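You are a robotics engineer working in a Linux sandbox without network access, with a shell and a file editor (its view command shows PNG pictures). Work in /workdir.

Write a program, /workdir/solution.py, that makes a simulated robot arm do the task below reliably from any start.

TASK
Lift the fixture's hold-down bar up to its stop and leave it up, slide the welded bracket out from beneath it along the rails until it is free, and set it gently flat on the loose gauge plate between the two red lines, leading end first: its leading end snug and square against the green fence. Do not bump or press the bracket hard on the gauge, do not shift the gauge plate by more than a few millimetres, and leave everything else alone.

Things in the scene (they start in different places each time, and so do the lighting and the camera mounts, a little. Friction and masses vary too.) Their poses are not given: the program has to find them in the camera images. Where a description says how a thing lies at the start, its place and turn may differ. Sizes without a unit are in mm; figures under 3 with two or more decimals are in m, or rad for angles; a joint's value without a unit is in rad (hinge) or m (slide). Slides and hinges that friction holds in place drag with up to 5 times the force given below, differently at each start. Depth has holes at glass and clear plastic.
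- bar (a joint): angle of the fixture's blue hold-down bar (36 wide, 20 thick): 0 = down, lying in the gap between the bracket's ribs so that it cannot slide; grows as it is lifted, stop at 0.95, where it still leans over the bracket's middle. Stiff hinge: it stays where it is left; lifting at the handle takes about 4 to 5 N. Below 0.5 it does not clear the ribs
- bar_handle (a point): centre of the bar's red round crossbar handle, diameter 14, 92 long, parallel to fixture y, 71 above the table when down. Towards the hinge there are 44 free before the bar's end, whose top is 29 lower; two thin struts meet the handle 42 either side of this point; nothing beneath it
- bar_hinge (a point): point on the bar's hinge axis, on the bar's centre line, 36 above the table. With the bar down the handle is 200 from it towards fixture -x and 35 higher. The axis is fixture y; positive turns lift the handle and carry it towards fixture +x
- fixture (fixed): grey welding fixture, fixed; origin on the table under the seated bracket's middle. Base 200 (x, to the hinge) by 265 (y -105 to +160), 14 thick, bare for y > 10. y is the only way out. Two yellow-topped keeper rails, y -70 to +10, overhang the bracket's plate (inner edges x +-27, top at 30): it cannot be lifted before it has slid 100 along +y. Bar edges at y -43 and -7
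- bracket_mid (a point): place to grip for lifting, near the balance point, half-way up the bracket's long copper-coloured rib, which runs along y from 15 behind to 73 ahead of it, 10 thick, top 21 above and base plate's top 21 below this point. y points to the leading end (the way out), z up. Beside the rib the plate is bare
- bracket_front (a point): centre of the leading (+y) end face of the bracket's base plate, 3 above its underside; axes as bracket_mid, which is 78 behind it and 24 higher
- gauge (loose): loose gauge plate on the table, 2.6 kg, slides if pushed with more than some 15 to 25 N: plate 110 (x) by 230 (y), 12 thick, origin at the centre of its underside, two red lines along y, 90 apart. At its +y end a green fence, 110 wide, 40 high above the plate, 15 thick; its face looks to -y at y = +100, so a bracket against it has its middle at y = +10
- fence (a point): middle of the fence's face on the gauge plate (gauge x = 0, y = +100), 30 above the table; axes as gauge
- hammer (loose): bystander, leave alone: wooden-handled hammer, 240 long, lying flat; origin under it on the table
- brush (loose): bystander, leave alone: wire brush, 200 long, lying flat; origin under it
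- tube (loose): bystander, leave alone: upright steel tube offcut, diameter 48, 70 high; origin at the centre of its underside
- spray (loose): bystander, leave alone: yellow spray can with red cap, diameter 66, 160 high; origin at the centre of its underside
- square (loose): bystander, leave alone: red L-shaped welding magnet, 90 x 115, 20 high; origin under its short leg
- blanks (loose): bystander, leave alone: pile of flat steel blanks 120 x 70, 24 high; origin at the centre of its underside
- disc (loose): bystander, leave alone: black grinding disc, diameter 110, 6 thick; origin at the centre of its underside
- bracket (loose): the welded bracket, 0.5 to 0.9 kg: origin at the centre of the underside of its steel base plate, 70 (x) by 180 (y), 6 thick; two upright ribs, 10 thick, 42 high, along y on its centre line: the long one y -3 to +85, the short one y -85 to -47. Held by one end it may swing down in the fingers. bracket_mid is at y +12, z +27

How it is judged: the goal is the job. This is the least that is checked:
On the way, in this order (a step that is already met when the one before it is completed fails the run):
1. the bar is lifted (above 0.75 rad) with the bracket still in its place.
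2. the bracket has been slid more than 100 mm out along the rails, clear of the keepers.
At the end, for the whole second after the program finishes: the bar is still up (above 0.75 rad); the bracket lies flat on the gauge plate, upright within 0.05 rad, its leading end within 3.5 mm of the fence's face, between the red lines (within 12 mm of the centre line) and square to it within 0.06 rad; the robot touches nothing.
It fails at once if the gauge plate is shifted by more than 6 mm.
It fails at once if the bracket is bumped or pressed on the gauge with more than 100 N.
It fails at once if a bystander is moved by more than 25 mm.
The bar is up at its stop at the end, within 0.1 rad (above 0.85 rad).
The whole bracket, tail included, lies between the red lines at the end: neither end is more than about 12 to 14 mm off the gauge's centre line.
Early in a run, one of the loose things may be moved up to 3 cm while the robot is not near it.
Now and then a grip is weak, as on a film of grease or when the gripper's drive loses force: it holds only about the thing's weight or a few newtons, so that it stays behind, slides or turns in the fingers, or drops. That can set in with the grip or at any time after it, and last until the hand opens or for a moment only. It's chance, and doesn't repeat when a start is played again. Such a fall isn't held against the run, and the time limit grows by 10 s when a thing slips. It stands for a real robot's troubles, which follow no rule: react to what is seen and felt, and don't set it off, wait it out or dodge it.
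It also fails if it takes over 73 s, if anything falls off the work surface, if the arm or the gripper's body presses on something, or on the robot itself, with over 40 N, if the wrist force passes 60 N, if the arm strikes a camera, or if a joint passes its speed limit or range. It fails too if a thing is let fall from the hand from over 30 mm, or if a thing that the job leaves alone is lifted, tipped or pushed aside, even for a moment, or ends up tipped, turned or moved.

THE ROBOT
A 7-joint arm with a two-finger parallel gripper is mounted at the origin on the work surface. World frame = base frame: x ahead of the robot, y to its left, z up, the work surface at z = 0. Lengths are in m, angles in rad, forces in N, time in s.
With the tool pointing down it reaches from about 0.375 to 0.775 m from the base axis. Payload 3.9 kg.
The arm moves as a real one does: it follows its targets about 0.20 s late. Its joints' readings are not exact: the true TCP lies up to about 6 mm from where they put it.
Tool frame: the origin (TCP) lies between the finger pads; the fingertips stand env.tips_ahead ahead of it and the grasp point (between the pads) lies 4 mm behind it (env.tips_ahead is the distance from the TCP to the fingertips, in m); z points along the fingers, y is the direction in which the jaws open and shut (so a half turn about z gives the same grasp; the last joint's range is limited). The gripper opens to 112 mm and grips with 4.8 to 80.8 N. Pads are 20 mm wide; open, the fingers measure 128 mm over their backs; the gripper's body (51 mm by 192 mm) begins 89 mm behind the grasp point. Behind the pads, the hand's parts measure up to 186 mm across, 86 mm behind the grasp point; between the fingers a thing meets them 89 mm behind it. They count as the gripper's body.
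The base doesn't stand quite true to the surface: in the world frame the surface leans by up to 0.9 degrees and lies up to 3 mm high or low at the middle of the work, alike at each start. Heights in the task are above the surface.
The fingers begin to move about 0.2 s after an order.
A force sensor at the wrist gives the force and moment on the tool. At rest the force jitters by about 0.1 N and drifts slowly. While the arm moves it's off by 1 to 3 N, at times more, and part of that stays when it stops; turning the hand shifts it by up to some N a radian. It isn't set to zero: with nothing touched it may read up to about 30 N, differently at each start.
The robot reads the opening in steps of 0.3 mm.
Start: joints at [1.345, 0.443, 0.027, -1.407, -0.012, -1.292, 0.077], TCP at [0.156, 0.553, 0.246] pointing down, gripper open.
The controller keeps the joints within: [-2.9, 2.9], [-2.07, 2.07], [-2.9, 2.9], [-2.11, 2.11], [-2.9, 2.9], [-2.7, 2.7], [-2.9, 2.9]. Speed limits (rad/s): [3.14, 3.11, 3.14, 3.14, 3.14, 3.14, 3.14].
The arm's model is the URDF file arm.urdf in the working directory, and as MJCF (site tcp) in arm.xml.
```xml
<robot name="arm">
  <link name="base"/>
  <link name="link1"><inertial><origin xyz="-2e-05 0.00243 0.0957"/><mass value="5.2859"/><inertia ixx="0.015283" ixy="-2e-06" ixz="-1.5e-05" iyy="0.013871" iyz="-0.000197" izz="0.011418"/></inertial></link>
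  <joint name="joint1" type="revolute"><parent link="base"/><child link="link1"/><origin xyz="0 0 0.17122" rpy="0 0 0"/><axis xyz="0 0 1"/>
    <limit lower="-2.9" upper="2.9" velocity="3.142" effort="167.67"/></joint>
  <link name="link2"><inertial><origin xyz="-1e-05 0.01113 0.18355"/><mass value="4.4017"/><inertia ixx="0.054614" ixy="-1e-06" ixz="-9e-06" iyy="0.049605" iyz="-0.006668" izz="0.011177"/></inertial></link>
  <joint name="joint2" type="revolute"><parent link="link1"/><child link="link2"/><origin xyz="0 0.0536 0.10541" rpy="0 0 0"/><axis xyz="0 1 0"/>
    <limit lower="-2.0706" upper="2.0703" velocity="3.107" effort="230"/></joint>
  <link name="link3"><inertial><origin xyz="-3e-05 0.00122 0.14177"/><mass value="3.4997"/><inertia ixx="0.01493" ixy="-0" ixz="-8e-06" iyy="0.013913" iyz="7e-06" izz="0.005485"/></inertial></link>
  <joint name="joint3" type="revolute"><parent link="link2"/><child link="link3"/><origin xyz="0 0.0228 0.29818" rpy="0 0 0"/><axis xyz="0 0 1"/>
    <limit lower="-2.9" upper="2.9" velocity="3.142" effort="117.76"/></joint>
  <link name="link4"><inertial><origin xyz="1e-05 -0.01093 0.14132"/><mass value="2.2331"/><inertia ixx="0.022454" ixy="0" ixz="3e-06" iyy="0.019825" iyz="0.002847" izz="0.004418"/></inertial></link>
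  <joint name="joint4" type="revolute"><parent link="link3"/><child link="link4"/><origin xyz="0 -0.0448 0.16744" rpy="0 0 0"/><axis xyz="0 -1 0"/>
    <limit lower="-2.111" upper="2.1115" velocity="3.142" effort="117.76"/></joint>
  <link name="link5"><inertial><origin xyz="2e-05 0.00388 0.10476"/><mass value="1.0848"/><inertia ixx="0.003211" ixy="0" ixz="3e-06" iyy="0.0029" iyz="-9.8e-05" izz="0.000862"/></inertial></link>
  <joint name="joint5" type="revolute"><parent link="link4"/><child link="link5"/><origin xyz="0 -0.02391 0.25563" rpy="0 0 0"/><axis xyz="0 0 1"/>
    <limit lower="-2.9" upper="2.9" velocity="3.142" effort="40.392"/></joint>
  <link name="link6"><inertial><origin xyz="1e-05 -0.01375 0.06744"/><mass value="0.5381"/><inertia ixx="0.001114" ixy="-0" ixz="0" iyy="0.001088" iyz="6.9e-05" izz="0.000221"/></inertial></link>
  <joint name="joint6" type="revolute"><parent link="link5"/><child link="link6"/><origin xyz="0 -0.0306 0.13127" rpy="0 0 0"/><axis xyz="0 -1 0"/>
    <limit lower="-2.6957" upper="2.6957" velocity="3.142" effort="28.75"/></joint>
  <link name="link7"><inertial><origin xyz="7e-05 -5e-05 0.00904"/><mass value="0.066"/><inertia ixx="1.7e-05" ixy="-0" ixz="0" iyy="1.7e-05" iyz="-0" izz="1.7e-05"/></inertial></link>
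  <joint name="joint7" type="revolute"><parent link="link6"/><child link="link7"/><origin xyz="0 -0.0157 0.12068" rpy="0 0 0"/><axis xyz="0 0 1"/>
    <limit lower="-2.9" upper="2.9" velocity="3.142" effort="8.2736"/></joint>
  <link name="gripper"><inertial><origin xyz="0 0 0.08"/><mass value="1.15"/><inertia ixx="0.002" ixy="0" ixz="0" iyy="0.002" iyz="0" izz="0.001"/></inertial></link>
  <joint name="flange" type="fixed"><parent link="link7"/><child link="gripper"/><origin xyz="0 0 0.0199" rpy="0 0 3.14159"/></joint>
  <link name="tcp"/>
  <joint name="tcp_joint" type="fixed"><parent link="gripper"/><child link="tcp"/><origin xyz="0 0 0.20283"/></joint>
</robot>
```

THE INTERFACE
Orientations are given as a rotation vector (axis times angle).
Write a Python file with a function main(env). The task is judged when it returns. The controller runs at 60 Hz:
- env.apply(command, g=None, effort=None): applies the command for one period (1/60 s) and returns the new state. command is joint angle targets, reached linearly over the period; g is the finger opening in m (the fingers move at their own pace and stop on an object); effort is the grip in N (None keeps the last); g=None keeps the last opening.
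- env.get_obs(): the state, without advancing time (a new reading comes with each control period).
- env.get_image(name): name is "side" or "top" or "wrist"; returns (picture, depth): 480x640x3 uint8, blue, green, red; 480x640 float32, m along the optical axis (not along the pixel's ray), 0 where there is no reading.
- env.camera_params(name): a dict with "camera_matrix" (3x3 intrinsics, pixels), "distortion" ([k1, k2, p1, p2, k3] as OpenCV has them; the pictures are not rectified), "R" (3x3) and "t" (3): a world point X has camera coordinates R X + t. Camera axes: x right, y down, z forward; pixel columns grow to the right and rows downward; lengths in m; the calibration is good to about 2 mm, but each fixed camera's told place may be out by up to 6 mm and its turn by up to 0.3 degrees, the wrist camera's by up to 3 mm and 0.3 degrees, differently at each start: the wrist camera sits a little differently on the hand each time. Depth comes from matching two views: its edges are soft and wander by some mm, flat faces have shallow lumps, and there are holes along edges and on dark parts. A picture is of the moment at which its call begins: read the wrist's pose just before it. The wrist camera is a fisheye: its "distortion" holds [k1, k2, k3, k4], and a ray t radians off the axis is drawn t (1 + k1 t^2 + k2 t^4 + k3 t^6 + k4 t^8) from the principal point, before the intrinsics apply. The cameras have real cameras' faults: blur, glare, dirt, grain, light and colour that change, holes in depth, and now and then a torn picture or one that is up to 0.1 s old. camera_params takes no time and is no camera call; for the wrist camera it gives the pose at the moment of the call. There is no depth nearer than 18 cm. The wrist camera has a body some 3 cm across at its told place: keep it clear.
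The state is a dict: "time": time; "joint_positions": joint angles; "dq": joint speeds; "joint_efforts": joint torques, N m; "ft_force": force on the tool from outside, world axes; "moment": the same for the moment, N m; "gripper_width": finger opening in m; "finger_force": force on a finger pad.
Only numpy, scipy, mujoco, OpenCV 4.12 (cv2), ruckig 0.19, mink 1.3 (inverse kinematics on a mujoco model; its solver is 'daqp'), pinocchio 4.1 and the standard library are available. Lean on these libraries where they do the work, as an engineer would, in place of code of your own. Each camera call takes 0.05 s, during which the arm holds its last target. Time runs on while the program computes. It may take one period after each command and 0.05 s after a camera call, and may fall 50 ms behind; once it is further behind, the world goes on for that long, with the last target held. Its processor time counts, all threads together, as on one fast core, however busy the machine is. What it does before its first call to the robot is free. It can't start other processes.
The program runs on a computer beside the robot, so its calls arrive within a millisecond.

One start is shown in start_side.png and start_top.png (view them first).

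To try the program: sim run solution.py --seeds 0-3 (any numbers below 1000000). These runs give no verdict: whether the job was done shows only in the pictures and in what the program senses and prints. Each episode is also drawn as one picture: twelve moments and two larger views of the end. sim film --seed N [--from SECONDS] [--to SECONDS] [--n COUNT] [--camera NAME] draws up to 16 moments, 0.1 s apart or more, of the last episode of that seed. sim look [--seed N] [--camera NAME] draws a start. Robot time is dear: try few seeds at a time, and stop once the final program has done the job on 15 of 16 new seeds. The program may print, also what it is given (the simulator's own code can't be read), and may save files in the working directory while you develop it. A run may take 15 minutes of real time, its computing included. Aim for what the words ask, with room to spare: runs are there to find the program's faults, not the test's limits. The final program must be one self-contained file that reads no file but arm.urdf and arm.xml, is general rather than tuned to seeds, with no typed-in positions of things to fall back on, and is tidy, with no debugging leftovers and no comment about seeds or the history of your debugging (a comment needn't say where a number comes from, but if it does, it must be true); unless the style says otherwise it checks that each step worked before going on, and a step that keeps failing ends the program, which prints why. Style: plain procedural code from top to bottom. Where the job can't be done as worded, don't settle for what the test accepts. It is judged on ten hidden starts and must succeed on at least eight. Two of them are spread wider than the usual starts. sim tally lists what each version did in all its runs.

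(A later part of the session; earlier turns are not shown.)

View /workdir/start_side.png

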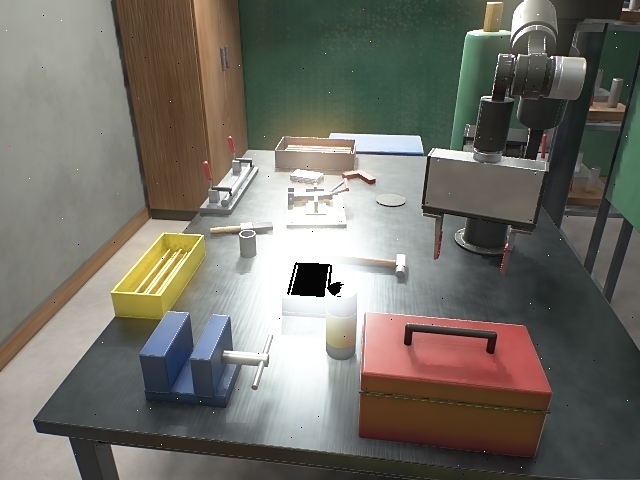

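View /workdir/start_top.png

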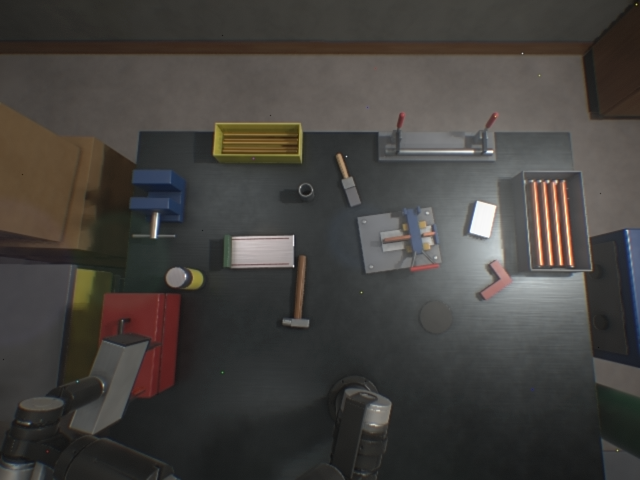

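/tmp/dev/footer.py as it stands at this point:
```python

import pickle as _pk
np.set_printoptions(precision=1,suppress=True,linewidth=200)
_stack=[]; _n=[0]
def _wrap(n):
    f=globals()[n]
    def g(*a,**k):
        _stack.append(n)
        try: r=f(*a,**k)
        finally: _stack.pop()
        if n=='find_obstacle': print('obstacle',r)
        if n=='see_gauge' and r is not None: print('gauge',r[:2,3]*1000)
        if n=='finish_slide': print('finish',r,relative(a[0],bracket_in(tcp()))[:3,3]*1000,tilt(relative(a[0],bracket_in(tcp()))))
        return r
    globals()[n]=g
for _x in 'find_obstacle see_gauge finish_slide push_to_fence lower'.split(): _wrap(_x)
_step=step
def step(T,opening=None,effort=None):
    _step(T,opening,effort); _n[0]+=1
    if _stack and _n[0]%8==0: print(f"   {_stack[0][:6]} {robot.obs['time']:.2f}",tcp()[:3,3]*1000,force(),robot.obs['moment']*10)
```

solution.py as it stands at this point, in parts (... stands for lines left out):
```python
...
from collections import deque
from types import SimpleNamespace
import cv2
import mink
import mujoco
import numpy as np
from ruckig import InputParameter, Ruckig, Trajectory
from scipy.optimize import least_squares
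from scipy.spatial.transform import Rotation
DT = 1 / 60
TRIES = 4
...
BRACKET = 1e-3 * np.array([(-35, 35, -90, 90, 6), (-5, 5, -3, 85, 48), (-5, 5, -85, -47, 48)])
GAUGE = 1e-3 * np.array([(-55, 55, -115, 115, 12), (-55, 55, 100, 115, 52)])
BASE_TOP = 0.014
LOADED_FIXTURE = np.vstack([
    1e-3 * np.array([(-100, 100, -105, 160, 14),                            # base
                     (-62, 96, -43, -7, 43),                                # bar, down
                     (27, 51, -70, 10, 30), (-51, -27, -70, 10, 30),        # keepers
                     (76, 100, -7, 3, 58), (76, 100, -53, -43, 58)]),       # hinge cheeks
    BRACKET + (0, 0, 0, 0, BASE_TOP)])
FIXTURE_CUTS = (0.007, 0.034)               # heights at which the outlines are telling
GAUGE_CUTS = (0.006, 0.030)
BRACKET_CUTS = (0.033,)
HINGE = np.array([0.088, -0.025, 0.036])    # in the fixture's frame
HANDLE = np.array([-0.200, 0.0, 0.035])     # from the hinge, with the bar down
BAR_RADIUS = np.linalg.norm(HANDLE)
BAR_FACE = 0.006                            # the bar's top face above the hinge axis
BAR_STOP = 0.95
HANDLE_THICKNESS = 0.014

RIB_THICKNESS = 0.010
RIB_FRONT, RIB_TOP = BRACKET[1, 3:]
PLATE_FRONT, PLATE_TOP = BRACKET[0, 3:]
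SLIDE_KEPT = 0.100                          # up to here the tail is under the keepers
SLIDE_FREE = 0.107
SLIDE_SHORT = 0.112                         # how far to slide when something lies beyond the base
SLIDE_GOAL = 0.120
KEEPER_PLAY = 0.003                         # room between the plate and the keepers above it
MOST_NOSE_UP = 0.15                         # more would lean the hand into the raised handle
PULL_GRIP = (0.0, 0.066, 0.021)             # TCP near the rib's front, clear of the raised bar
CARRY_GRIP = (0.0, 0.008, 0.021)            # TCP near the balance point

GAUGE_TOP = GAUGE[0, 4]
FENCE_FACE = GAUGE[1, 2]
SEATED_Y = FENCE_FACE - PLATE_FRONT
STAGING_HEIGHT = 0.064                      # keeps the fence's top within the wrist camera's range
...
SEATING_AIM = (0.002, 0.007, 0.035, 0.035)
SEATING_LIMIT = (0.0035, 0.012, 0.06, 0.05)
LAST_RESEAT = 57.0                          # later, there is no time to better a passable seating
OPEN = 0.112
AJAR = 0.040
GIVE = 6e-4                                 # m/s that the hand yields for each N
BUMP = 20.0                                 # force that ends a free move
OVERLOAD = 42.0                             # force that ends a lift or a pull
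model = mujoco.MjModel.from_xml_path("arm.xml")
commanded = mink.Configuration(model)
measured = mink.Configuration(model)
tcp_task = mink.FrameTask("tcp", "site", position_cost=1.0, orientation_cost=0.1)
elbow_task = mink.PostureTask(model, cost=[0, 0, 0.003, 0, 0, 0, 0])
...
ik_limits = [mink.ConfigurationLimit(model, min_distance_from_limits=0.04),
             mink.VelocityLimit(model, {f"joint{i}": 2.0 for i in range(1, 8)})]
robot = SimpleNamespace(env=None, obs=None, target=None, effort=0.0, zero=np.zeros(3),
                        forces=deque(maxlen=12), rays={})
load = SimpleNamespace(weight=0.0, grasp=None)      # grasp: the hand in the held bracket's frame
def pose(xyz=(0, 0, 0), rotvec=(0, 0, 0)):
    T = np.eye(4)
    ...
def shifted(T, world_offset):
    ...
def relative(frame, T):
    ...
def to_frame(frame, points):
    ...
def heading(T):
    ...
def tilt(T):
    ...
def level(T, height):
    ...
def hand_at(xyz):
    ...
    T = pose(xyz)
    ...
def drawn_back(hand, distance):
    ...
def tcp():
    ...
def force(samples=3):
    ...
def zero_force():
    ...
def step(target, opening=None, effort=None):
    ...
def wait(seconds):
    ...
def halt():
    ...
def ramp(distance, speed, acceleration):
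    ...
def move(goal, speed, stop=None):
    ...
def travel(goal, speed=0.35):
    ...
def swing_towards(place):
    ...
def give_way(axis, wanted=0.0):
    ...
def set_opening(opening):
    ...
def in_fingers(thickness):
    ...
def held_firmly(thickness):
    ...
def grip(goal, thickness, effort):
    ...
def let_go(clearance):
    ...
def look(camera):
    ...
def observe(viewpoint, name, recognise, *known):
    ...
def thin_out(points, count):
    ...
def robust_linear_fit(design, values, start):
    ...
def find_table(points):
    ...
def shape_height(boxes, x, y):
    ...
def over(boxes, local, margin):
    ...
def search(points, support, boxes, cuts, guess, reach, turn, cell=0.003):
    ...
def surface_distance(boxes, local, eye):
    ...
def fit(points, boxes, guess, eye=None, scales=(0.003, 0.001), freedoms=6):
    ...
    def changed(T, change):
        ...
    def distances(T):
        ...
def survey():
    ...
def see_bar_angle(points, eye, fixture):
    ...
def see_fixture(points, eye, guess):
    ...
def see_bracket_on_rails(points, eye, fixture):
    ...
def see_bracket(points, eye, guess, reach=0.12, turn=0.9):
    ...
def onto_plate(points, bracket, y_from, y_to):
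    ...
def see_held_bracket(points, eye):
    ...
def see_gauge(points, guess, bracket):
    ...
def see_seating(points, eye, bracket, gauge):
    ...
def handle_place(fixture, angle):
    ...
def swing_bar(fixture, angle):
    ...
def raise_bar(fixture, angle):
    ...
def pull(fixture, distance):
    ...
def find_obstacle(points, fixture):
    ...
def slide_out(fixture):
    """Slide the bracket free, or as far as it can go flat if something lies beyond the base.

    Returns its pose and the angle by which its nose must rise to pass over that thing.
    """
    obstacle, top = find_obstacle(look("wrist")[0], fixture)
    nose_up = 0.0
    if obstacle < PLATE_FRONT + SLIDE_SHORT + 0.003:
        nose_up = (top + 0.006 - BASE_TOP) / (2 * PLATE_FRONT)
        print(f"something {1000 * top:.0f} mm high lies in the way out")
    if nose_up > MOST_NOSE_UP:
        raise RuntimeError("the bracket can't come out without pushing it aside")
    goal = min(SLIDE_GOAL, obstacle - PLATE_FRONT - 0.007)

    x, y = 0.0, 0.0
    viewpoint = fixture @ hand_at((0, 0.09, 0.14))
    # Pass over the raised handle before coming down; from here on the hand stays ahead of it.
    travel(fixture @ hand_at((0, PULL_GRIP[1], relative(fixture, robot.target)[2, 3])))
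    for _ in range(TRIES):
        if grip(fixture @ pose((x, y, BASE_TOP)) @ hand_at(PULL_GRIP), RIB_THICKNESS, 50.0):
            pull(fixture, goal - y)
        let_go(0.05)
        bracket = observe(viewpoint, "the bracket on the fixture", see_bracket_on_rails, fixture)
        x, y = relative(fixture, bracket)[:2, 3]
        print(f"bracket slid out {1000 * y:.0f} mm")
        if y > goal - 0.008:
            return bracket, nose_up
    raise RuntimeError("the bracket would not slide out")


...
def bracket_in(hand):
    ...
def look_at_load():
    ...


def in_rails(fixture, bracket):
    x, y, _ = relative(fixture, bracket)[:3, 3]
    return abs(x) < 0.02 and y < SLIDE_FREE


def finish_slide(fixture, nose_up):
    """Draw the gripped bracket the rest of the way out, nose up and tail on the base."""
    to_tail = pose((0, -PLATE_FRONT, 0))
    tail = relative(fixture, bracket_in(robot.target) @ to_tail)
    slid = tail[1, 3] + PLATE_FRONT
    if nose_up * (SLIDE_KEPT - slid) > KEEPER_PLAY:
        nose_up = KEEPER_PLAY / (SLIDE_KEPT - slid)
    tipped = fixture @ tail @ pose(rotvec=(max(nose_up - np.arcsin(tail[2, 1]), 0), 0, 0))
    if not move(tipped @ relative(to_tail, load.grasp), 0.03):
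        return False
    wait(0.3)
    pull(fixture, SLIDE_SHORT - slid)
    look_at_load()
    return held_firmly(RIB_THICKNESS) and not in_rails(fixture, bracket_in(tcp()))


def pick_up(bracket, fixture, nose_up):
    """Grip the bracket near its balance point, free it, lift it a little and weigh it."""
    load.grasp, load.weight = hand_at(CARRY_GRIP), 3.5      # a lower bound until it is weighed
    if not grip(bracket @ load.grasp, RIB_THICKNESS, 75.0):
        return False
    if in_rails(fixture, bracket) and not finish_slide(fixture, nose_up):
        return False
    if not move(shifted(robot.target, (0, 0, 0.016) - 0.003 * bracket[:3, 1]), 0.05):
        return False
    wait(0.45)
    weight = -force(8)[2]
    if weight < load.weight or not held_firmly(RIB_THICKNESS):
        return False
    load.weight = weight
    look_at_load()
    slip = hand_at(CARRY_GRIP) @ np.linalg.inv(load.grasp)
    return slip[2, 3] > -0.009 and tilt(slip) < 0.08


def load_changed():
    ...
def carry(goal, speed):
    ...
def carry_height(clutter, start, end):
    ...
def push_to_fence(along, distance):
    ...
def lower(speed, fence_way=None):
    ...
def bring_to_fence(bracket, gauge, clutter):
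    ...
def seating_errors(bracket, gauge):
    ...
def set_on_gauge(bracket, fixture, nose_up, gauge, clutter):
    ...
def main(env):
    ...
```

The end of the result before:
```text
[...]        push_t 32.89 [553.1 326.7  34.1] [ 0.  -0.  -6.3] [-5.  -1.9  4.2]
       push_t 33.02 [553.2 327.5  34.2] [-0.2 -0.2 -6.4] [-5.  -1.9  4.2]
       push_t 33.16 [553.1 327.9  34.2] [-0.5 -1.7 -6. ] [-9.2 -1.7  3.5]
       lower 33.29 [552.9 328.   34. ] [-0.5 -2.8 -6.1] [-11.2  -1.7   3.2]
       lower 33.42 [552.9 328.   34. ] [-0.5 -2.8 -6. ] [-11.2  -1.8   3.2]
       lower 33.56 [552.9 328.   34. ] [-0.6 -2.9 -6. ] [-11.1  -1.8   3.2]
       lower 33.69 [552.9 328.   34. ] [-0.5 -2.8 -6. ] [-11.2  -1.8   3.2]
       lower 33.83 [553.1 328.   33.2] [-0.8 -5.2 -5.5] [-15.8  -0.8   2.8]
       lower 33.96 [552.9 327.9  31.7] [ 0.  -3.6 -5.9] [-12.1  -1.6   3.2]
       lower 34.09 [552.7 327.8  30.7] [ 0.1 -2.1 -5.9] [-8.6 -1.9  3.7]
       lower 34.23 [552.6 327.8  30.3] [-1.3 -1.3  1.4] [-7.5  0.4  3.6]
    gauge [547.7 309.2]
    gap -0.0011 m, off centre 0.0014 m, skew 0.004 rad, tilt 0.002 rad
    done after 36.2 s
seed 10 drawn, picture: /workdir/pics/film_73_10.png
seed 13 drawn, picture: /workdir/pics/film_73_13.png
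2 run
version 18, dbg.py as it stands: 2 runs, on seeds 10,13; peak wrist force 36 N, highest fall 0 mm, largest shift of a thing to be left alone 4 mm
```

```bash
cd /workdir; python3 - <<'E'
s=open('solution.py').read()
def R(a,b):
    global s
    assert s.count(a)==1,a
    s=s.replace(a,b)
R("""    to_tail = pose((0, -PLATE_FRONT, 0))
    tail = relative(fixture, bracket_in(robot.target) @ to_tail)
""","""    to_tail = pose((0, -PLATE_FRONT, 0))
    tail = relative(fixture, bracket_in(robot.target) @ to_tail)
    # Take up the weight first, or the arm's sticking joints press the tail down as the hand turns.
    for _ in range(90):
        step(fixture @ shifted(tail, (0, 0, KEEPER_PLAY)) @ relative(to_tail, load.grasp))
        if force()[2] < -load.weight:
            break
""")
R("top + 0.006 - BASE_TOP","top + 0.008 - BASE_TOP")
open('solution.py','w').write(s)
E
cat >> /tmp/dev/footer.py <<'E'
_grip=grip
def grip(*a):
    r=_grip(*a)
    if not r: print('GRIP FAILED',robot.obs['gripper_width'],robot.obs['finger_force'],robot.effort,force())
    return r
E
sed -i "s/ push_to_fence lower'/'/" /tmp/dev/footer.py
cat solution.py /tmp/dev/footer.py > dbg.py; (cat solution.py; echo "def find_obstacle(p,f): return 0.172,0.022"; cat /tmp/dev/footer.py) > dbg2.py; sim run dbg.py --seeds 13;  sim run dbg2.py --seeds 2; sim tally | tail -2
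```

```text
seed 13: ran (41.24 s, 0.74 s of it while the program computed)
  peaks (forces smoothed over 0.04 s; joint_speed as a share of its limit): {'wrist_N': 20.51, 'joint_speed': 0.26}
  printed:
    bar at 0.950 rad
    obstacle (np.float64(0.19562707504715168), np.float64(0.019327234480260098))
    something 19 mm high lies in the way out
    bracket slid out 99 mm
       finish 24.56 [631.9  30.   34.4] [0.4 0.3 6.7] [-0.7 -0.2 -1.4]
       finish 24.69 [631.9  30.   34.4] [0.5 0.3 6.7] [-0.7 -0.2 -1.4]
       finish 24.82 [631.9  30.   34.4] [0.4 0.2 6.7] [-0.6 -0.2 -1.4]
       finish 24.96 [631.9  30.   34.4] [0.4 0.3 6.7] [-0.6 -0.2 -1.4]
       finish 25.09 [631.9  30.   34.4] [0.4 0.3 6.7] [-0.6 -0.2 -1.4]
       finish 25.23 [631.9  30.   34.4] [0.5 0.2 6.7] [-0.6 -0.2 -1.4]
       finish 25.36 [631.9  30.   34.4] [0.5 0.2 6.7] [-0.6 -0.2 -1.3]
       finish 25.49 [631.9  30.   34.4] [0.6 0.2 6.7] [-0.7 -0.2 -1.4]
       finish 25.62 [631.9  30.   34.4] [0.5 0.1 6.8] [-0.6 -0.2 -1.4]
       finish 25.76 [631.9  30.   34.4] [0.5 0.3 6.8] [-0.6 -0.2 -1.4]
       finish 25.89 [631.9  30.   34.4] [0.5 0.2 6.8] [-0.6 -0.1 -1.4]
       finish 26.02 [631.9  30.   34.4] [0.5 0.3 6.8] [-0.6 -0.2 -1.4]
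       finish 26.16 [631.9  30.   34.4] [0.4 0.2 6.8] [-0.6 -0.2 -1.3]
       finish 26.29 [631.8  30.1  34.4] [ 0.6 -1.2  7.3] [-6.1  0.2 -1.9]
       finish 26.43 [631.7  31.   34.3] [ 2.1 -3.3 19.5] [-11.7  -6.   -2. ]
       finish 26.56 [631.2  31.3  34.4] [ 3.4 -0.8 16.4] [-14.4  -4.8  -0.7]
       finish 26.69 [630.8  31.5  34.4] [ 2.3  0.4 10.9] [-11.1  -4.7   0. ]
       finish 26.82 [630.5  31.6  34.6] [2.2 1.8 8.5] [-8.1 -4.8  0.6]
       finish 26.96 [630.5  31.5  35. ] [2.1 2.6 9.4] [-7.6 -4.   0.7]
       finish 27.09 [630.5  31.4  35.2] [1.6 2.5 9.6] [-8.2 -3.2  0.2]
       finish 27.23 [630.5  31.4  35.2] [1.6 2.2 9.8] [-9.  -2.8  0.2]
       finish 27.36 [630.5  31.4  35.3] [1.5 2.  9.6] [-9.3 -2.5  0.1]
       finish 27.49 [630.4  31.3  35.6] [2.3 0.6 7.6] [-11.4  -4.5   0.5]
       finish 27.62 [629.9  31.3  35.9] [ 2.3 -0.6  5.5] [-11.4  -5.3   0.9]
       finish 27.76 [629.4  31.5  36.7] [ 1.2 -0.9  1.7] [-9.6 -3.1 -0.4]
       finish 27.89 [629.2  32.8  38.6] [-0.4 -0.  -4.8] [-2.1  0.5 -1.1]
       finish 28.02 [631.3  33.9  40.7] [-0.4 -0.3 -4.5] [-2.9  0.  -1.2]
       finish 28.16 [632.3  37.   41.7] [-0.4 -0.7 -4.9] [-2.4  0.2 -1.2]
       finish 28.29 [632.6  39.6  42. ] [-0.5 -0.2 -4.8] [-2.   0.3 -1.2]
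       finish 28.43 [632.7  40.7  42. ] [-0.5 -0.5 -5. ] [-2.2  0.2 -1.3]
    finish True [  2.4 108.5  19.5] 0.034330151610677616
    gauge [479.2 346.5]
    gauge [478.2 346.4]
    gap 0.0006 m, off centre 0.0011 m, skew 0.007 rad, tilt 0.001 rad
    done after 39.5 s
seed 13 drawn, picture: /workdir/pics/film_74_13.png
1 run
seed 2: ran (47.3 s, 1.0 s of it while the program computed)
  peaks (forces smoothed over 0.04 s; joint_speed as a share of its limit): {'wrist_N': 18.28, 'joint_speed': 0.26}
  printed:
    bar at 0.954 rad
    obstacle (0.172, 0.022)
    something 22 mm high lies in the way out
    bracket slid out 75 mm
    GRIP FAILED 0.009689999999999999 46.812626123428345 75.0 [ 0.4 -0.7  1.6]
    the bracket did not come up squarely with the hand
       finish 30.30 [ 481.4 -205.5   33.4] [-0.  -0.1  2.3] [ 0.6  2.6 -0.3]
       finish 30.43 [ 481.4 -205.5   33.4] [-0.  -0.2  2.2] [ 0.6  2.7 -0.3]
       finish 30.57 [ 481.  -205.3   33.4] [ 1.5 -0.5  0.5] [-0.3 -0.8 -0.4]
       finish 30.70 [ 480.2 -205.1   33.4] [ 1.1 -0.4  0.7] [-0.7 -1.8 -0.3]
       finish 30.83 [ 479.2 -204.7   33.6] [-0.4  0.1 -8. ] [ 1.   2.  -0.5]
       finish 30.97 [ 479.6 -204.8   34.5] [-0.3 -0.2 -8.2] [ 1.   1.6 -0.5]
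       finish 31.10 [ 479.3 -203.7   35.2] [-0.3 -0.2 -8.7] [ 1.1  2.5 -0.5]
       finish 31.23 [ 480.9 -202.7   36.5] [ 0.4  0.3 -8.6] [ 1.   1.4 -0.5]
       finish 31.37 [ 481.3 -204.4   38.1] [ 0.2 -0.2 -8.3] [ 0.2  1.9 -0.5]
       finish 31.50 [ 481.2 -206.    39.8] [-0.1  0.3 -9.5] [ 1.   1.9 -0.4]
       finish 31.63 [ 481.1 -206.8   41.3] [  0.3   0.8 -12.3] [4.2 2.  0.1]
       finish 31.77 [ 481.1 -207.2   42.9] [  0.7   1.5 -16. ] [7.9 1.8 0.2]
       finish 31.90 [ 481.1 -207.4   43.7] [  0.4   3.1 -17. ] [8.8 2.3 0.1]
       finish 32.03 [ 481.3 -208.1   43.3] [ -0.9   1.7 -13.2] [ 3.5  4.  -0.5]
       finish 32.17 [ 481.6 -208.2   43.1] [ -0.7   0.9 -11.1] [ 0.4  3.5 -0.6]
       finish 32.30 [ 481.6 -208.2   42.8] [-0.2  0.5 -9.4] [-1.3  2.5 -0.5]
       finish 32.43 [ 481.5 -208.    42.4] [-0.4  0.3 -8.6] [-1.5  2.2 -0.4]
       finish 32.57 [ 481.4 -207.9   42. ] [-0.4  0.3 -7.8] [-2.3  2.2 -0.4]
       finish 32.70 [ 481.4 -207.8   42. ] [-0.5 -0.1 -7.5] [-3.4  2.6 -0.3]
       finish 32.83 [ 482.2 -205.4   41.4] [-0.3 -0.5 -4.9] [-6.4  3.6 -0.3]
       finish 32.97 [ 482.5 -200.5   40.2] [-0.9 -1.5  0.6] [-13.4   4.8  -0.4]
       finish 33.10 [ 482.9 -194.9   39.2] [-0.9 -2.3  2.3] [-16.    4.1  -0.2]
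       finish 33.23 [ 483.3 -188.1   40. ] [ 0.2 -1.8 -0.9] [-10.5   3.1  -0.4]
       finish 33.37 [ 483.8 -182.1   41. ] [ 0.   0.2 -5.5] [-4.4  2.6 -0.5]
       finish 33.50 [ 484.6 -177.7   41.4] [-0.1  0.4 -7.5] [-1.6  2.2 -0.4]
       finish 33.63 [ 485.5 -174.6   41.5] [-0.3  0.4 -8.2] [-1.4  2.1 -0.5]
       finish 33.77 [ 486.1 -172.6   41.5] [-0.1  0.1 -8.4] [-1.4  2.1 -0.5]
       finish 33.90 [ 486.5 -171.5   41.3] [-0.5  0.2 -8.2] [-1.8  2.4 -0.5]
       finish 34.03 [ 486.6 -171.2   41.2] [-0.1 -0.1 -7.8] [-2.3  2.7 -0.5]
    finish True [  0.6 109.5  20.3] 0.0790218728226199
    gauge [516.8 264.6]
    gauge [515.6 264.9]
    gap 0.0001 m, off centre 0.0006 m, skew 0.002 rad, tilt 0.002 rad
    done after 45.6 s
seed 2 drawn, picture: /workdir/pics/film_75_2.png
1 run
version 20, dbg2.py: 1 runs, on seeds 2; peak wrist force 18 N, highest fall 0 mm, largest shift of a thing to be left alone 0 mm
The program as it stands hasn't run.
```

```bash
cd /workdir; sim tally | grep "version 19"; python3 - <<'E'
s=open('solution.py').read()
def between(a,b,new):
    global s
    i=s.index(a); j=s.index(b,i); s=s[:i]+new+s[j:]
between("def finish_slide","def pick_up",'''def tip_nose_up(fixture, angle):
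    """Tip the gripped bracket about its tail, and see that its nose has risen."""
    lying = relative(fixture, bracket_in(tcp()) @ pose((0, -PLATE_FRONT, 0)))
    tipped = fixture @ level(lying, BASE_TOP) @ pose(rotvec=(angle, 0, 0)) @ pose((0, PLATE_FRONT, 0))
    # Take up the weight first, or the arm's sticking joints press the tail down as the hand turns.
    move(shifted(robot.target, (0, 0, 0.012)), 0.015, lambda: force()[2] < 0)
    for _ in range(TRIES):
        if not move(tipped @ load.grasp, 0.03):
            break
        wait(0.4)
        look_at_load()
        nose = relative(tipped, bracket_in(tcp())) @ (0, PLATE_FRONT, 0, 1)
        if nose[2] > -0.004:
            return True
    return False


def finish_slide(fixture, nose_up):
    """Draw the gripped bracket the rest of the way out, nose up as far as the keepers allow."""
    slid = relative(fixture, bracket_in(tcp()))[1, 3]
    if nose_up * (SLIDE_KEPT - slid) > KEEPER_PLAY:
        nose_up = KEEPER_PLAY / (SLIDE_KEPT - slid)
    if not tip_nose_up(fixture, nose_up):
        return False
    pull(fixture, SLIDE_SHORT - slid)
    look_at_load()
    return held_firmly(RIB_THICKNESS) and not in_rails(fixture, bracket_in(tcp()))


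''')
s=s.replace("SLIDE_SHORT = 0.112                         # how far to slide when something lies beyond the base","SLIDE_SHORT = 0.114                         # how far to slide when something lies beyond the base")
open('solution.py','w').write(s)
E
cat solution.py /tmp/dev/footer.py > dbg.py; (cat solution.py; echo "def find_obstacle(p,f): return 0.172,0.022"; cat /tmp/dev/footer.py) > dbg2.py; sim run dbg.py --seeds 13;  sim run dbg2.py --seeds 9; sim tally | tail -3
```

```text
version 19, dbg.py: 1 runs, on seeds 13; peak wrist force 20 N, highest fall 0 mm, largest shift of a thing to be left alone 0 mm
seed 13: ran (47.71 s, 0.92 s of it while the program computed)
  peaks (forces smoothed over 0.04 s; joint_speed as a share of its limit): {'wrist_N': 17.73, 'joint_speed': 0.26}
  printed:
    bar at 0.947 rad
    obstacle (np.float64(0.19505558663228986), np.float64(0.018516928834104836))
    something 19 mm high lies in the way out
    bracket slid out 98 mm
    GRIP FAILED 0.009689999999999999 41.40605986118317 75.0 [0.7 0.2 3.6]
    the bracket did not come up squarely with the hand
       finish 29.96 [632.3  29.1  34.2] [1.  0.5 6.2] [-0.5 -0.7 -1.4]
       finish 30.09 [632.3  29.1  34.2] [1.1 0.5 6.2] [-0.6 -0.7 -1.4]
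       finish 30.23 [632.3  29.1  34.2] [1.1 0.6 6.3] [-0.5 -0.7 -1.4]
       finish 30.36 [632.3  29.1  34.2] [1.  0.6 6.2] [-0.5 -0.8 -1.5]
       finish 30.49 [632.3  29.1  34.2] [1.  0.5 6.1] [-0.5 -0.9 -1.5]
       finish 30.62 [631.6  29.   34.2] [2.6 0.6 5.1] [-0.5 -4.8 -0.8]
       finish 30.76 [630.5  28.9  34.2] [2.3 0.2 4.3] [-0.7 -6.6 -0.9]
       finish 30.89 [628.1  29.1  35.2] [-0.7  0.5 -4.8] [-1.1 -1.1 -1.2]
       finish 31.02 [628.1  29.2  35.2] [-0.1  0.3 -5.1] [-1.2 -0.4 -1.1]
       finish 31.16 [629.2  29.5  35.1] [ 0.   0.  -4.7] [-2.  -0.4 -1.3]
       finish 31.29 [629.6  31.3  35. ] [-0.4 -1.4  1.7] [-5.  -1.4 -1.5]
       finish 31.43 [629.6  31.9  35.1] [-0.2  0.6 -2.9] [-0.6 -1.2 -1. ]
       finish 31.56 [630.   30.2  36.9] [-0.3  0.7 -3.8] [-1.  -0.1 -1.1]
       finish 31.69 [630.5  28.5  39. ] [ 0.  -0.3 -4.9] [-2.2  0.3 -1.1]
       finish 31.82 [631.   27.5  40.8] [-0.1  0.2 -5.5] [-2.4  0.2 -1.2]
       finish 31.96 [631.4  27.2  41.8] [-0.5  0.2 -5.2] [-2.5  0.3 -1.1]
       finish 32.09 [632.1  27.4  42.4] [-0.   0.1 -5.2] [-2.4  0.2 -1.1]
       finish 32.23 [632.2  27.6  42.5] [-0.2  0.1 -5. ] [-2.4  0.3 -1.1]
       finish 32.51 [632.3  27.6  42.6] [ 0.   0.1 -5.1] [-2.5  0.3 -1.1]
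       finish 32.64 [632.3  27.6  42.7] [ 0.1  0.2 -5.1] [-2.4  0.3 -1.1]
       finish 32.77 [632.4  27.9  43.2] [-0.4  0.3 -4.9] [-2.4  0.4 -1.1]
       finish 32.91 [632.8  28.3  44.4] [ 0.   0.2 -4.6] [-2.7  0.4 -1.2]
       finish 33.04 [633.2  28.6  45.7] [-0.1  0.3 -4.8] [-2.8  0.5 -1.3]
       finish 33.17 [633.4  28.8  46.4] [-0.2  0.6 -5.2] [-2.9  0.5 -1.1]
       finish 33.31 [633.   29.1  46.3] [-0.4  0.5 -5.1] [-2.9  0.4 -1.2]
       finish 33.44 [631.6  29.2  45.8] [-0.6 -0.1 -5.4] [-2.9  0.6 -1.2]
       finish 33.73 [630.9  29.2  45.5] [-0.4  0.2 -5.5] [-2.9  0.5 -1.2]
       finish 33.86 [630.8  29.2  45.4] [-0.4  0.2 -5.1] [-2.9  0.4 -1.2]
       finish 33.99 [630.8  29.2  45.4] [-0.3  0.2 -5.1] [-3.   0.5 -1.2]
       finish 34.12 [630.8  29.3  45.4] [-0.2  0.1 -4.9] [-2.9  0.4 -1.2]
       finish 34.26 [630.7  30.7  45.4] [-0.3 -0.  -5.1] [-3.5  0.4 -1.2]
       finish 34.39 [630.4  35.4  45.4] [-0.5  0.3 -4.9] [-2.9  0.4 -1.3]
       finish 34.52 [630.2  39.9  45.4] [-0.7  0.4 -4.9] [-2.8  0.4 -1.3]
       finish 34.66 [630.   42.9  45.4] [-0.3  0.4 -5.3] [-2.8  0.4 -1.2]
       finish 34.79 [630.9  44.4  46. ] [-0.5  0.5 -5.3] [-2.8  0.3 -1.3]
       finish 34.92 [631.5  45.   46.3] [-0.1  0.4 -5.3] [-2.9  0.4 -1.2]
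    finish True [  1.1 114.2  21.1] 0.06982351452997738
    gauge [479.2 346.4]
    gauge [478.4 346.3]
    gap 0.0004 m, off centre 0.0005 m, skew 0.005 rad, tilt 0.000 rad
    done after 46.0 s
seed 13 drawn, picture: /workdir/pics/film_76_13.png
1 run
seed 9: ran (42.03 s, 0.72 s of it while the program computed)
  peaks (forces smoothed over 0.04 s; joint_speed as a share of its limit): {'wrist_N': 23.81, 'joint_speed': 0.31}
  printed:
    bar at 0.939 rad
    obstacle (0.172, 0.022)
    something 22 mm high lies in the way out
    bracket slid out 76 mm
       finish 24.60 [513.  -68.5  35.3] [-0.3 -0.4  6.3] [ 1.5  0.4 -2. ]
       finish 24.73 [513.  -68.5  35.3] [-0.1 -0.4  6.6] [ 1.5  0.1 -2. ]
       finish 24.87 [513.  -68.5  35.3] [-0.1 -0.2  6.6] [ 1.5  0.1 -2. ]
       finish 25.00 [513.  -68.5  35.3] [-0.1 -0.3  6.5] [ 1.6  0.1 -2. ]
       finish 25.13 [513.  -68.5  35.3] [-0.1 -0.4  6.5] [ 1.5 -0.1 -2. ]
       finish 25.27 [512.  -68.4  35.4] [ 1.5 -0.7 -0.7] [ 1.1 -2.9 -0.3]
       finish 25.40 [510.3 -68.3  36.2] [-0.3 -0.1 -5.1] [ 1.7 -0.2 -0.4]
       finish 25.53 [510.4 -68.3  36.2] [-0.4 -0.2 -5.3] [ 1.5 -0.4 -0.4]
       finish 25.67 [511.2 -68.3  36.2] [ 0.1 -0.1 -5. ] [ 1.3 -1.5 -0.4]
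       finish 25.80 [511.1 -68.3  36. ] [-1.  -0.3 -4.1] [-0.1 -0.9 -0.6]
       finish 25.93 [511.9 -69.1  37.7] [-0.1 -0.  -5.5] [ 1.1 -1.3 -0.4]
       finish 26.07 [512.3 -69.8  39.6] [-0.  -0.1 -5.3] [ 0.6 -1.3 -0.4]
       finish 26.20 [512.7 -70.4  41.5] [ 0.2 -0.1 -5.4] [ 0.3 -1.3 -0.4]
       finish 26.33 [513.  -70.8  43.5] [ 0.3 -0.4 -5.2] [-0.2 -1.3 -0.4]
       finish 26.47 [513.2 -71.1  45.1] [ 0.6 -0.4 -8.5] [ 1.  -1.2 -0.3]
       finish 26.60 [513.1 -71.2  45.9] [  0.4  -0.7 -11.5] [ 1.6 -1.  -0.3]
       finish 26.73 [513.1 -71.   46.1] [ -0.2  -0.9 -12.4] [ 1.6 -0.3 -0.5]
       finish 26.87 [513.1 -70.9  46.2] [ -0.4  -0.7 -12.6] [ 1.8  0.5 -0.6]
       finish 27.15 [513.2 -70.9  46.3] [ -1.2  -0.6 -12.8] [ 2.5  1.9 -0.9]
       finish 27.28 [513.1 -70.9  46.1] [ -1.   -0.1 -11.2] [ 2.9  0.7 -0.9]
       finish 27.42 [513.  -70.8  45.6] [ 0.   0.1 -6.8] [ 0.8 -1.4 -0.2]
       finish 27.55 [513.7 -71.   45.5] [-0.7 -0.1 -6.7] [ 1.2  1.3 -0.9]
       finish 27.68 [513.9 -69.2  45.2] [-2.3 -1.1 -5.3] [-2.6  4.  -1.7]
       finish 27.82 [513.  -64.1  43.9] [-1.1 -0.7 -3.6] [-4.6  0.6 -0.9]
       finish 27.95 [512.1 -58.7  42.8] [-0.7 -2.1  2.3] [-11.2  -1.8  -0.5]
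       finish 28.08 [510.8 -52.5  43.6] [-0.3 -1.3 -0.6] [-5.8 -2.3 -0.4]
       finish 28.22 [509.2 -46.2  44.6] [-0.6 -0.2 -5. ] [-0.3 -1.1 -0.4]
       finish 28.35 [508.8 -41.4  45.3] [ 0.1 -0.1 -5.4] [-0.5 -1.3 -0.4]
       finish 28.48 [508.7 -37.8  45.7] [-0.2 -0.3 -5. ] [-0.5 -1.4 -0.4]
       finish 28.62 [508.4 -35.2  45.8] [ 0.  -0.1 -5.9] [-0.4 -1.3 -0.4]
       finish 28.75 [508.3 -33.6  45.7] [-0.1 -0.3 -5.6] [-0.4 -1.3 -0.4]
       finish 28.88 [508.3 -32.9  45.6] [-0.3 -0.4 -5.6] [-0.5 -1.3 -0.4]
    finish True [  0.7 111.6  21.3] 0.08874359291168188
    gauge [453.  349.1]
    gauge [455.4 349.3]
    gap -0.0004 m, off centre 0.0043 m, skew 0.005 rad, tilt 0.001 rad
    done after 40.3 s
seed 9 drawn, picture: /workdir/pics/film_77_9.png
1 run
version 21, dbg.py: 1 runs, on seeds 13; peak wrist force 18 N, highest fall 0 mm, largest shift of a thing to be left alone 0 mm
version 22, dbg2.py: 1 runs, on seeds 9; peak wrist force 24 N, highest fall 0 mm, largest shift of a thing to be left alone 0 mm
The program as it stands hasn't run.
```

```bash
cd /workdir; rm -f dbg.py dbg2.py; sim run solution.py --seeds 7000-7007 | grep -v "drawn\|printed"; sim tally solution.py | tail -1
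```

```text
seed 7000: ran (37.15 s, 0.8 s of it while the program computed)
  peaks (forces smoothed over 0.04 s; joint_speed as a share of its limit): {'wrist_N': 16.46, 'joint_speed': 0.27}
    bar at 0.950 rad
    bracket slid out 119 mm
    gap 0.0015 m, off centre 0.0008 m, skew 0.000 rad, tilt 0.002 rad
    done after 35.4 s
seed 7001: ran (42.52 s, 0.77 s of it while the program computed)
  peaks (forces smoothed over 0.04 s; joint_speed as a share of its limit): {'wrist_N': 16.87, 'joint_speed': 0.29}
    bar at 0.949 rad
    bracket slid out -1 mm
    bracket slid out 115 mm
    gap 0.0017 m, off centre 0.0012 m, skew 0.002 rad, tilt 0.002 rad
    done after 40.8 s
seed 7002: ran (36.53 s, 0.74 s of it while the program computed)
  peaks (forces smoothed over 0.04 s; joint_speed as a share of its limit): {'wrist_N': 16.02, 'joint_speed': 0.33}
    bar at 0.943 rad
    bracket slid out 120 mm
    gap 0.0003 m, off centre 0.0017 m, skew 0.005 rad, tilt 0.001 rad
    done after 34.8 s
seed 7003: ran (38.53 s, 0.78 s of it while the program computed)
  peaks (forces smoothed over 0.04 s; joint_speed as a share of its limit): {'wrist_N': 16.89, 'joint_speed': 0.24}
    bar at 0.942 rad
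    bracket slid out 119 mm
    gap 0.0004 m, off centre 0.0014 m, skew 0.007 rad, tilt 0.001 rad
    done after 36.8 s
seed 7004: ran (36.64 s, 0.76 s of it while the program computed)
  peaks (forces smoothed over 0.04 s; joint_speed as a share of its limit): {'wrist_N': 16.88, 'joint_speed': 0.27}
    bar at 0.947 rad
    bracket slid out 120 mm
    gap -0.0002 m, off centre 0.0015 m, skew 0.007 rad, tilt 0.001 rad
    done after 34.9 s
seed 7005: ran (37.07 s, 0.73 s of it while the program computed)
  peaks (forces smoothed over 0.04 s; joint_speed as a share of its limit): {'wrist_N': 16.19, 'joint_speed': 0.3}
    bar at 0.946 rad
    bracket slid out 119 mm
    gap 0.0000 m, off centre 0.0005 m, skew 0.002 rad, tilt 0.000 rad
    done after 35.4 s
seed 7006: ran (37.28 s, 0.76 s of it while the program computed)
  peaks (forces smoothed over 0.04 s; joint_speed as a share of its limit): {'wrist_N': 20.84, 'joint_speed': 0.3}
    bar at 0.951 rad
    bracket slid out 118 mm
    gap 0.0002 m, off centre 0.0005 m, skew 0.001 rad, tilt 0.000 rad
    done after 35.5 s
seed 7007: ran (36.9 s, 0.78 s of it while the program computed)
  peaks (forces smoothed over 0.04 s; joint_speed as a share of its limit): {'wrist_N': 17.44, 'joint_speed': 0.32}
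    bar at 0.951 rad
    bracket slid out 118 mm
    gap 0.0000 m, off centre 0.0016 m, skew 0.005 rad, tilt 0.002 rad
    done after 35.2 s
8 run
version 23, solution.py as it stands: 8 runs, on seeds 7000-7007; peak wrist force 21 N, highest fall 0 mm, largest shift of a thing to be left alone 0 mm
```

```bash
cd /workdir; sim run solution.py --seeds 7008-7015 | grep -v "drawn\|printed"; sim tally solution.py | tail -1; python3 - <<'E'
import cv2,glob,numpy as np
W=[]
for s in range(7000,7016):
    F=cv2.imread(glob.glob(f'pics/film_*_{s}.png')[0]); w=cv2.resize(F[675:,:600][140:270,245:345],None,fx=2,fy=2,interpolation=cv2.INTER_CUBIC)
    t=cv2.resize(F[675:,600:][150:300,270:450],(290,260)); cv2.putText(w,str(s),(4,16),0,.5,(0,255,255),2); W.append(np.hstack([w,t]))
cv2.imwrite('pics/chk.png',np.vstack([np.hstack(W[i:i+4]) for i in range(0,16,4)]))
E
```

View /workdir/pics/chk.png

```text
seed 7008: ran (36.77 s, 0.78 s of it while the program computed)
  peaks (forces smoothed over 0.04 s; joint_speed as a share of its limit): {'wrist_N': 17.93, 'joint_speed': 0.27}
    bar at 0.947 rad
    bracket slid out 119 mm
    gap 0.0009 m, off centre 0.0016 m, skew 0.011 rad, tilt 0.001 rad
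    done after 35.0 s
seed 7009: ran (38.0 s, 0.65 s of it while the program computed)
  peaks (forces smoothed over 0.04 s; joint_speed as a share of its limit): {'wrist_N': 18.36, 'joint_speed': 0.29}
    bar at 0.944 rad
    bracket slid out 118 mm
    gap -0.0004 m, off centre 0.0003 m, skew 0.000 rad, tilt 0.002 rad
    done after 36.3 s
seed 7010: ran (37.43 s, 0.67 s of it while the program computed)
  peaks (forces smoothed over 0.04 s; joint_speed as a share of its limit): {'wrist_N': 17.18, 'joint_speed': 0.3}
    bar at 0.942 rad
    bracket slid out 121 mm
    gap -0.0001 m, off centre 0.0009 m, skew 0.004 rad, tilt 0.001 rad
    done after 35.7 s
seed 7011: ran (37.31 s, 0.71 s of it while the program computed)
  peaks (forces smoothed over 0.04 s; joint_speed as a share of its limit): {'wrist_N': 20.35, 'joint_speed': 0.26}
    bar at 0.942 rad
    bracket slid out 120 mm
    gap -0.0005 m, off centre 0.0009 m, skew 0.004 rad, tilt 0.001 rad
    done after 35.6 s
seed 7012: ran (37.91 s, 0.78 s of it while the program computed)
  peaks (forces smoothed over 0.04 s; joint_speed as a share of its limit): {'wrist_N': 20.32, 'joint_speed': 0.26}
    bar at 0.940 rad
    bracket slid out 117 mm
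    gap 0.0003 m, off centre 0.0001 m, skew 0.001 rad, tilt 0.001 rad
    done after 36.2 s
seed 7013: ran (38.33 s, 0.74 s of it while the program computed)
  peaks (forces smoothed over 0.04 s; joint_speed as a share of its limit): {'wrist_N': 19.38, 'joint_speed': 0.26}
    bar at 0.946 rad
    bracket slid out 119 mm
    gap -0.0006 m, off centre 0.0003 m, skew 0.001 rad, tilt 0.001 rad
    done after 36.6 s
seed 7014: ran (37.24 s, 0.76 s of it while the program computed)
  peaks (forces smoothed over 0.04 s; joint_speed as a share of its limit): {'wrist_N': 19.53, 'joint_speed': 0.27}
    bar at 0.949 rad
    bracket slid out 118 mm
    gap -0.0001 m, off centre 0.0006 m, skew 0.004 rad, tilt 0.002 rad
    done after 35.5 s
seed 7015: ran (41.91 s, 0.72 s of it while the program computed)
  peaks (forces smoothed over 0.04 s; joint_speed as a share of its limit): {'wrist_N': 18.18, 'joint_speed': 0.25}
    bar at 0.947 rad
    something 17 mm high lies in the way out
    bracket slid out 89 mm
    gap -0.0000 m, off centre 0.0012 m, skew 0.005 rad, tilt 0.002 rad
    done after 40.2 s
8 run
version 23, solution.py as it stands: 16 runs, on seeds 7000-7015; peak wrist force 21 N, highest fall 0 mm, largest shift of a thing to be left alone 0 mm
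```

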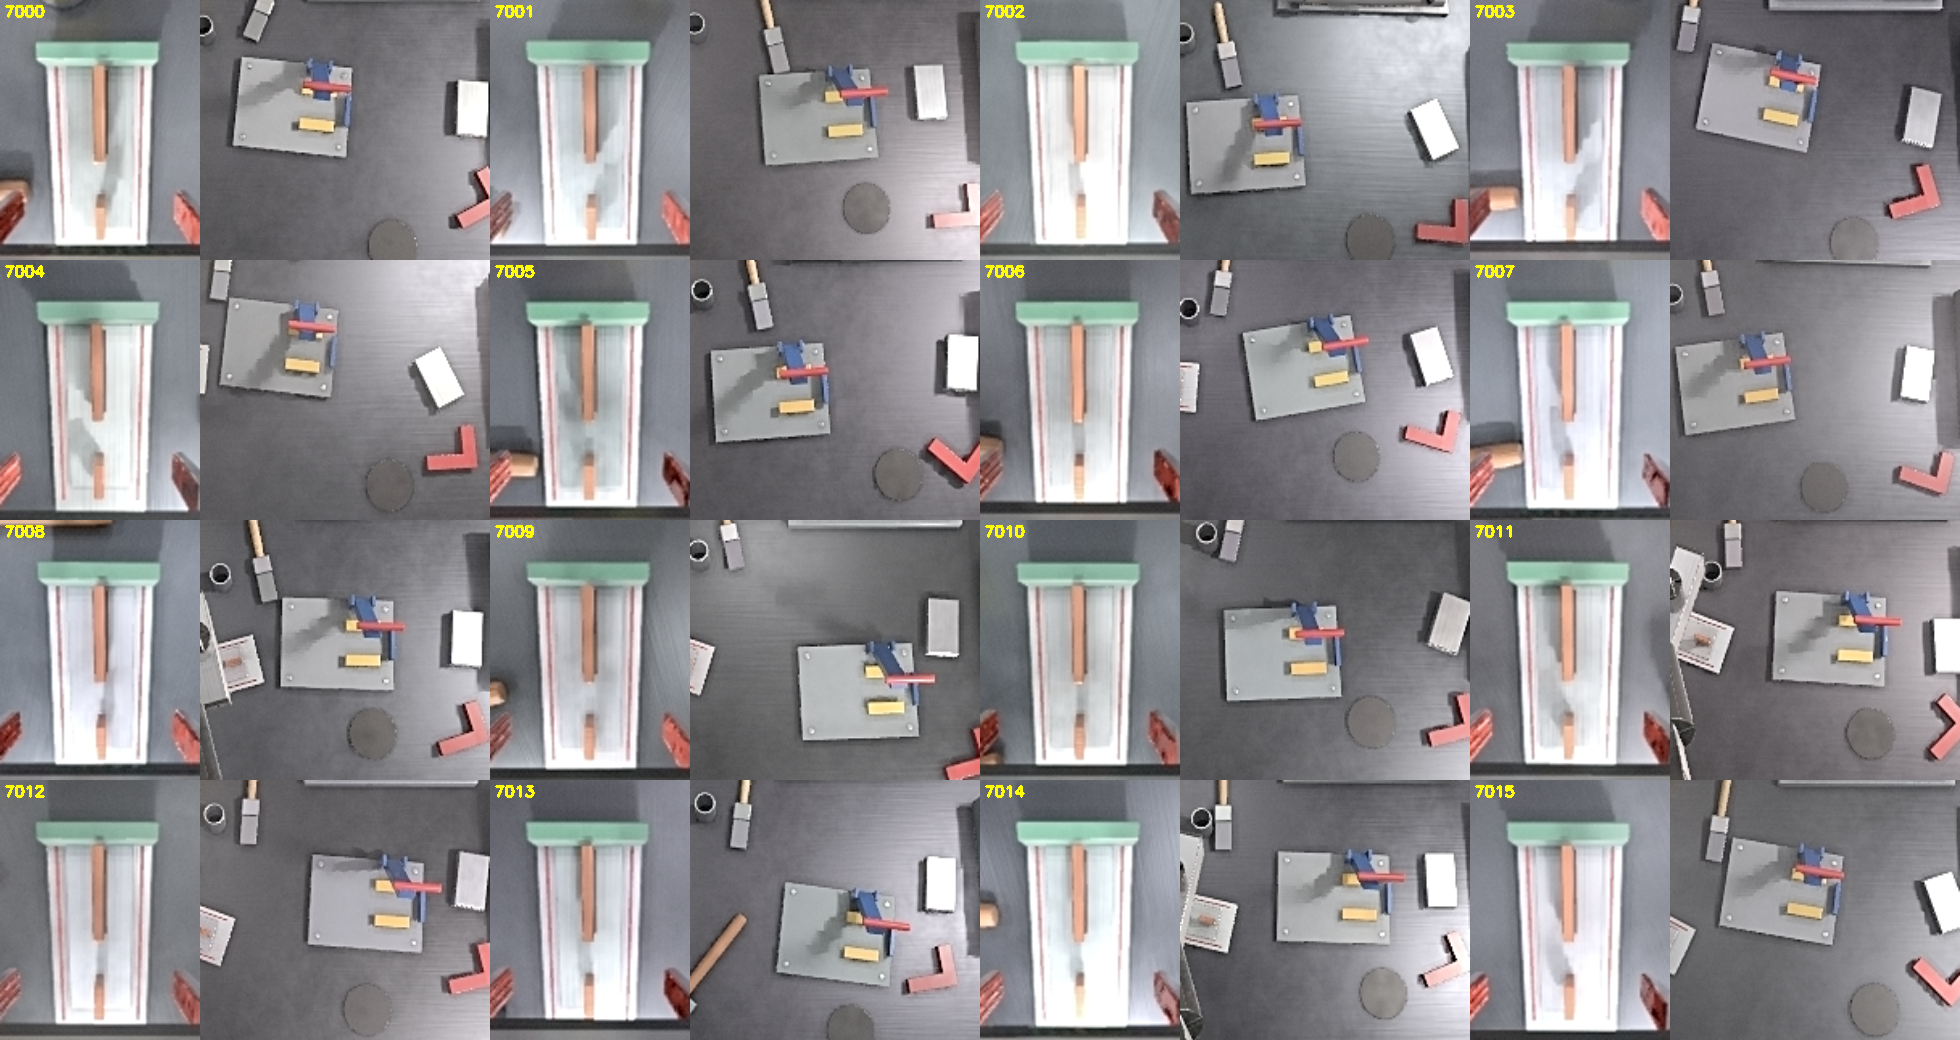

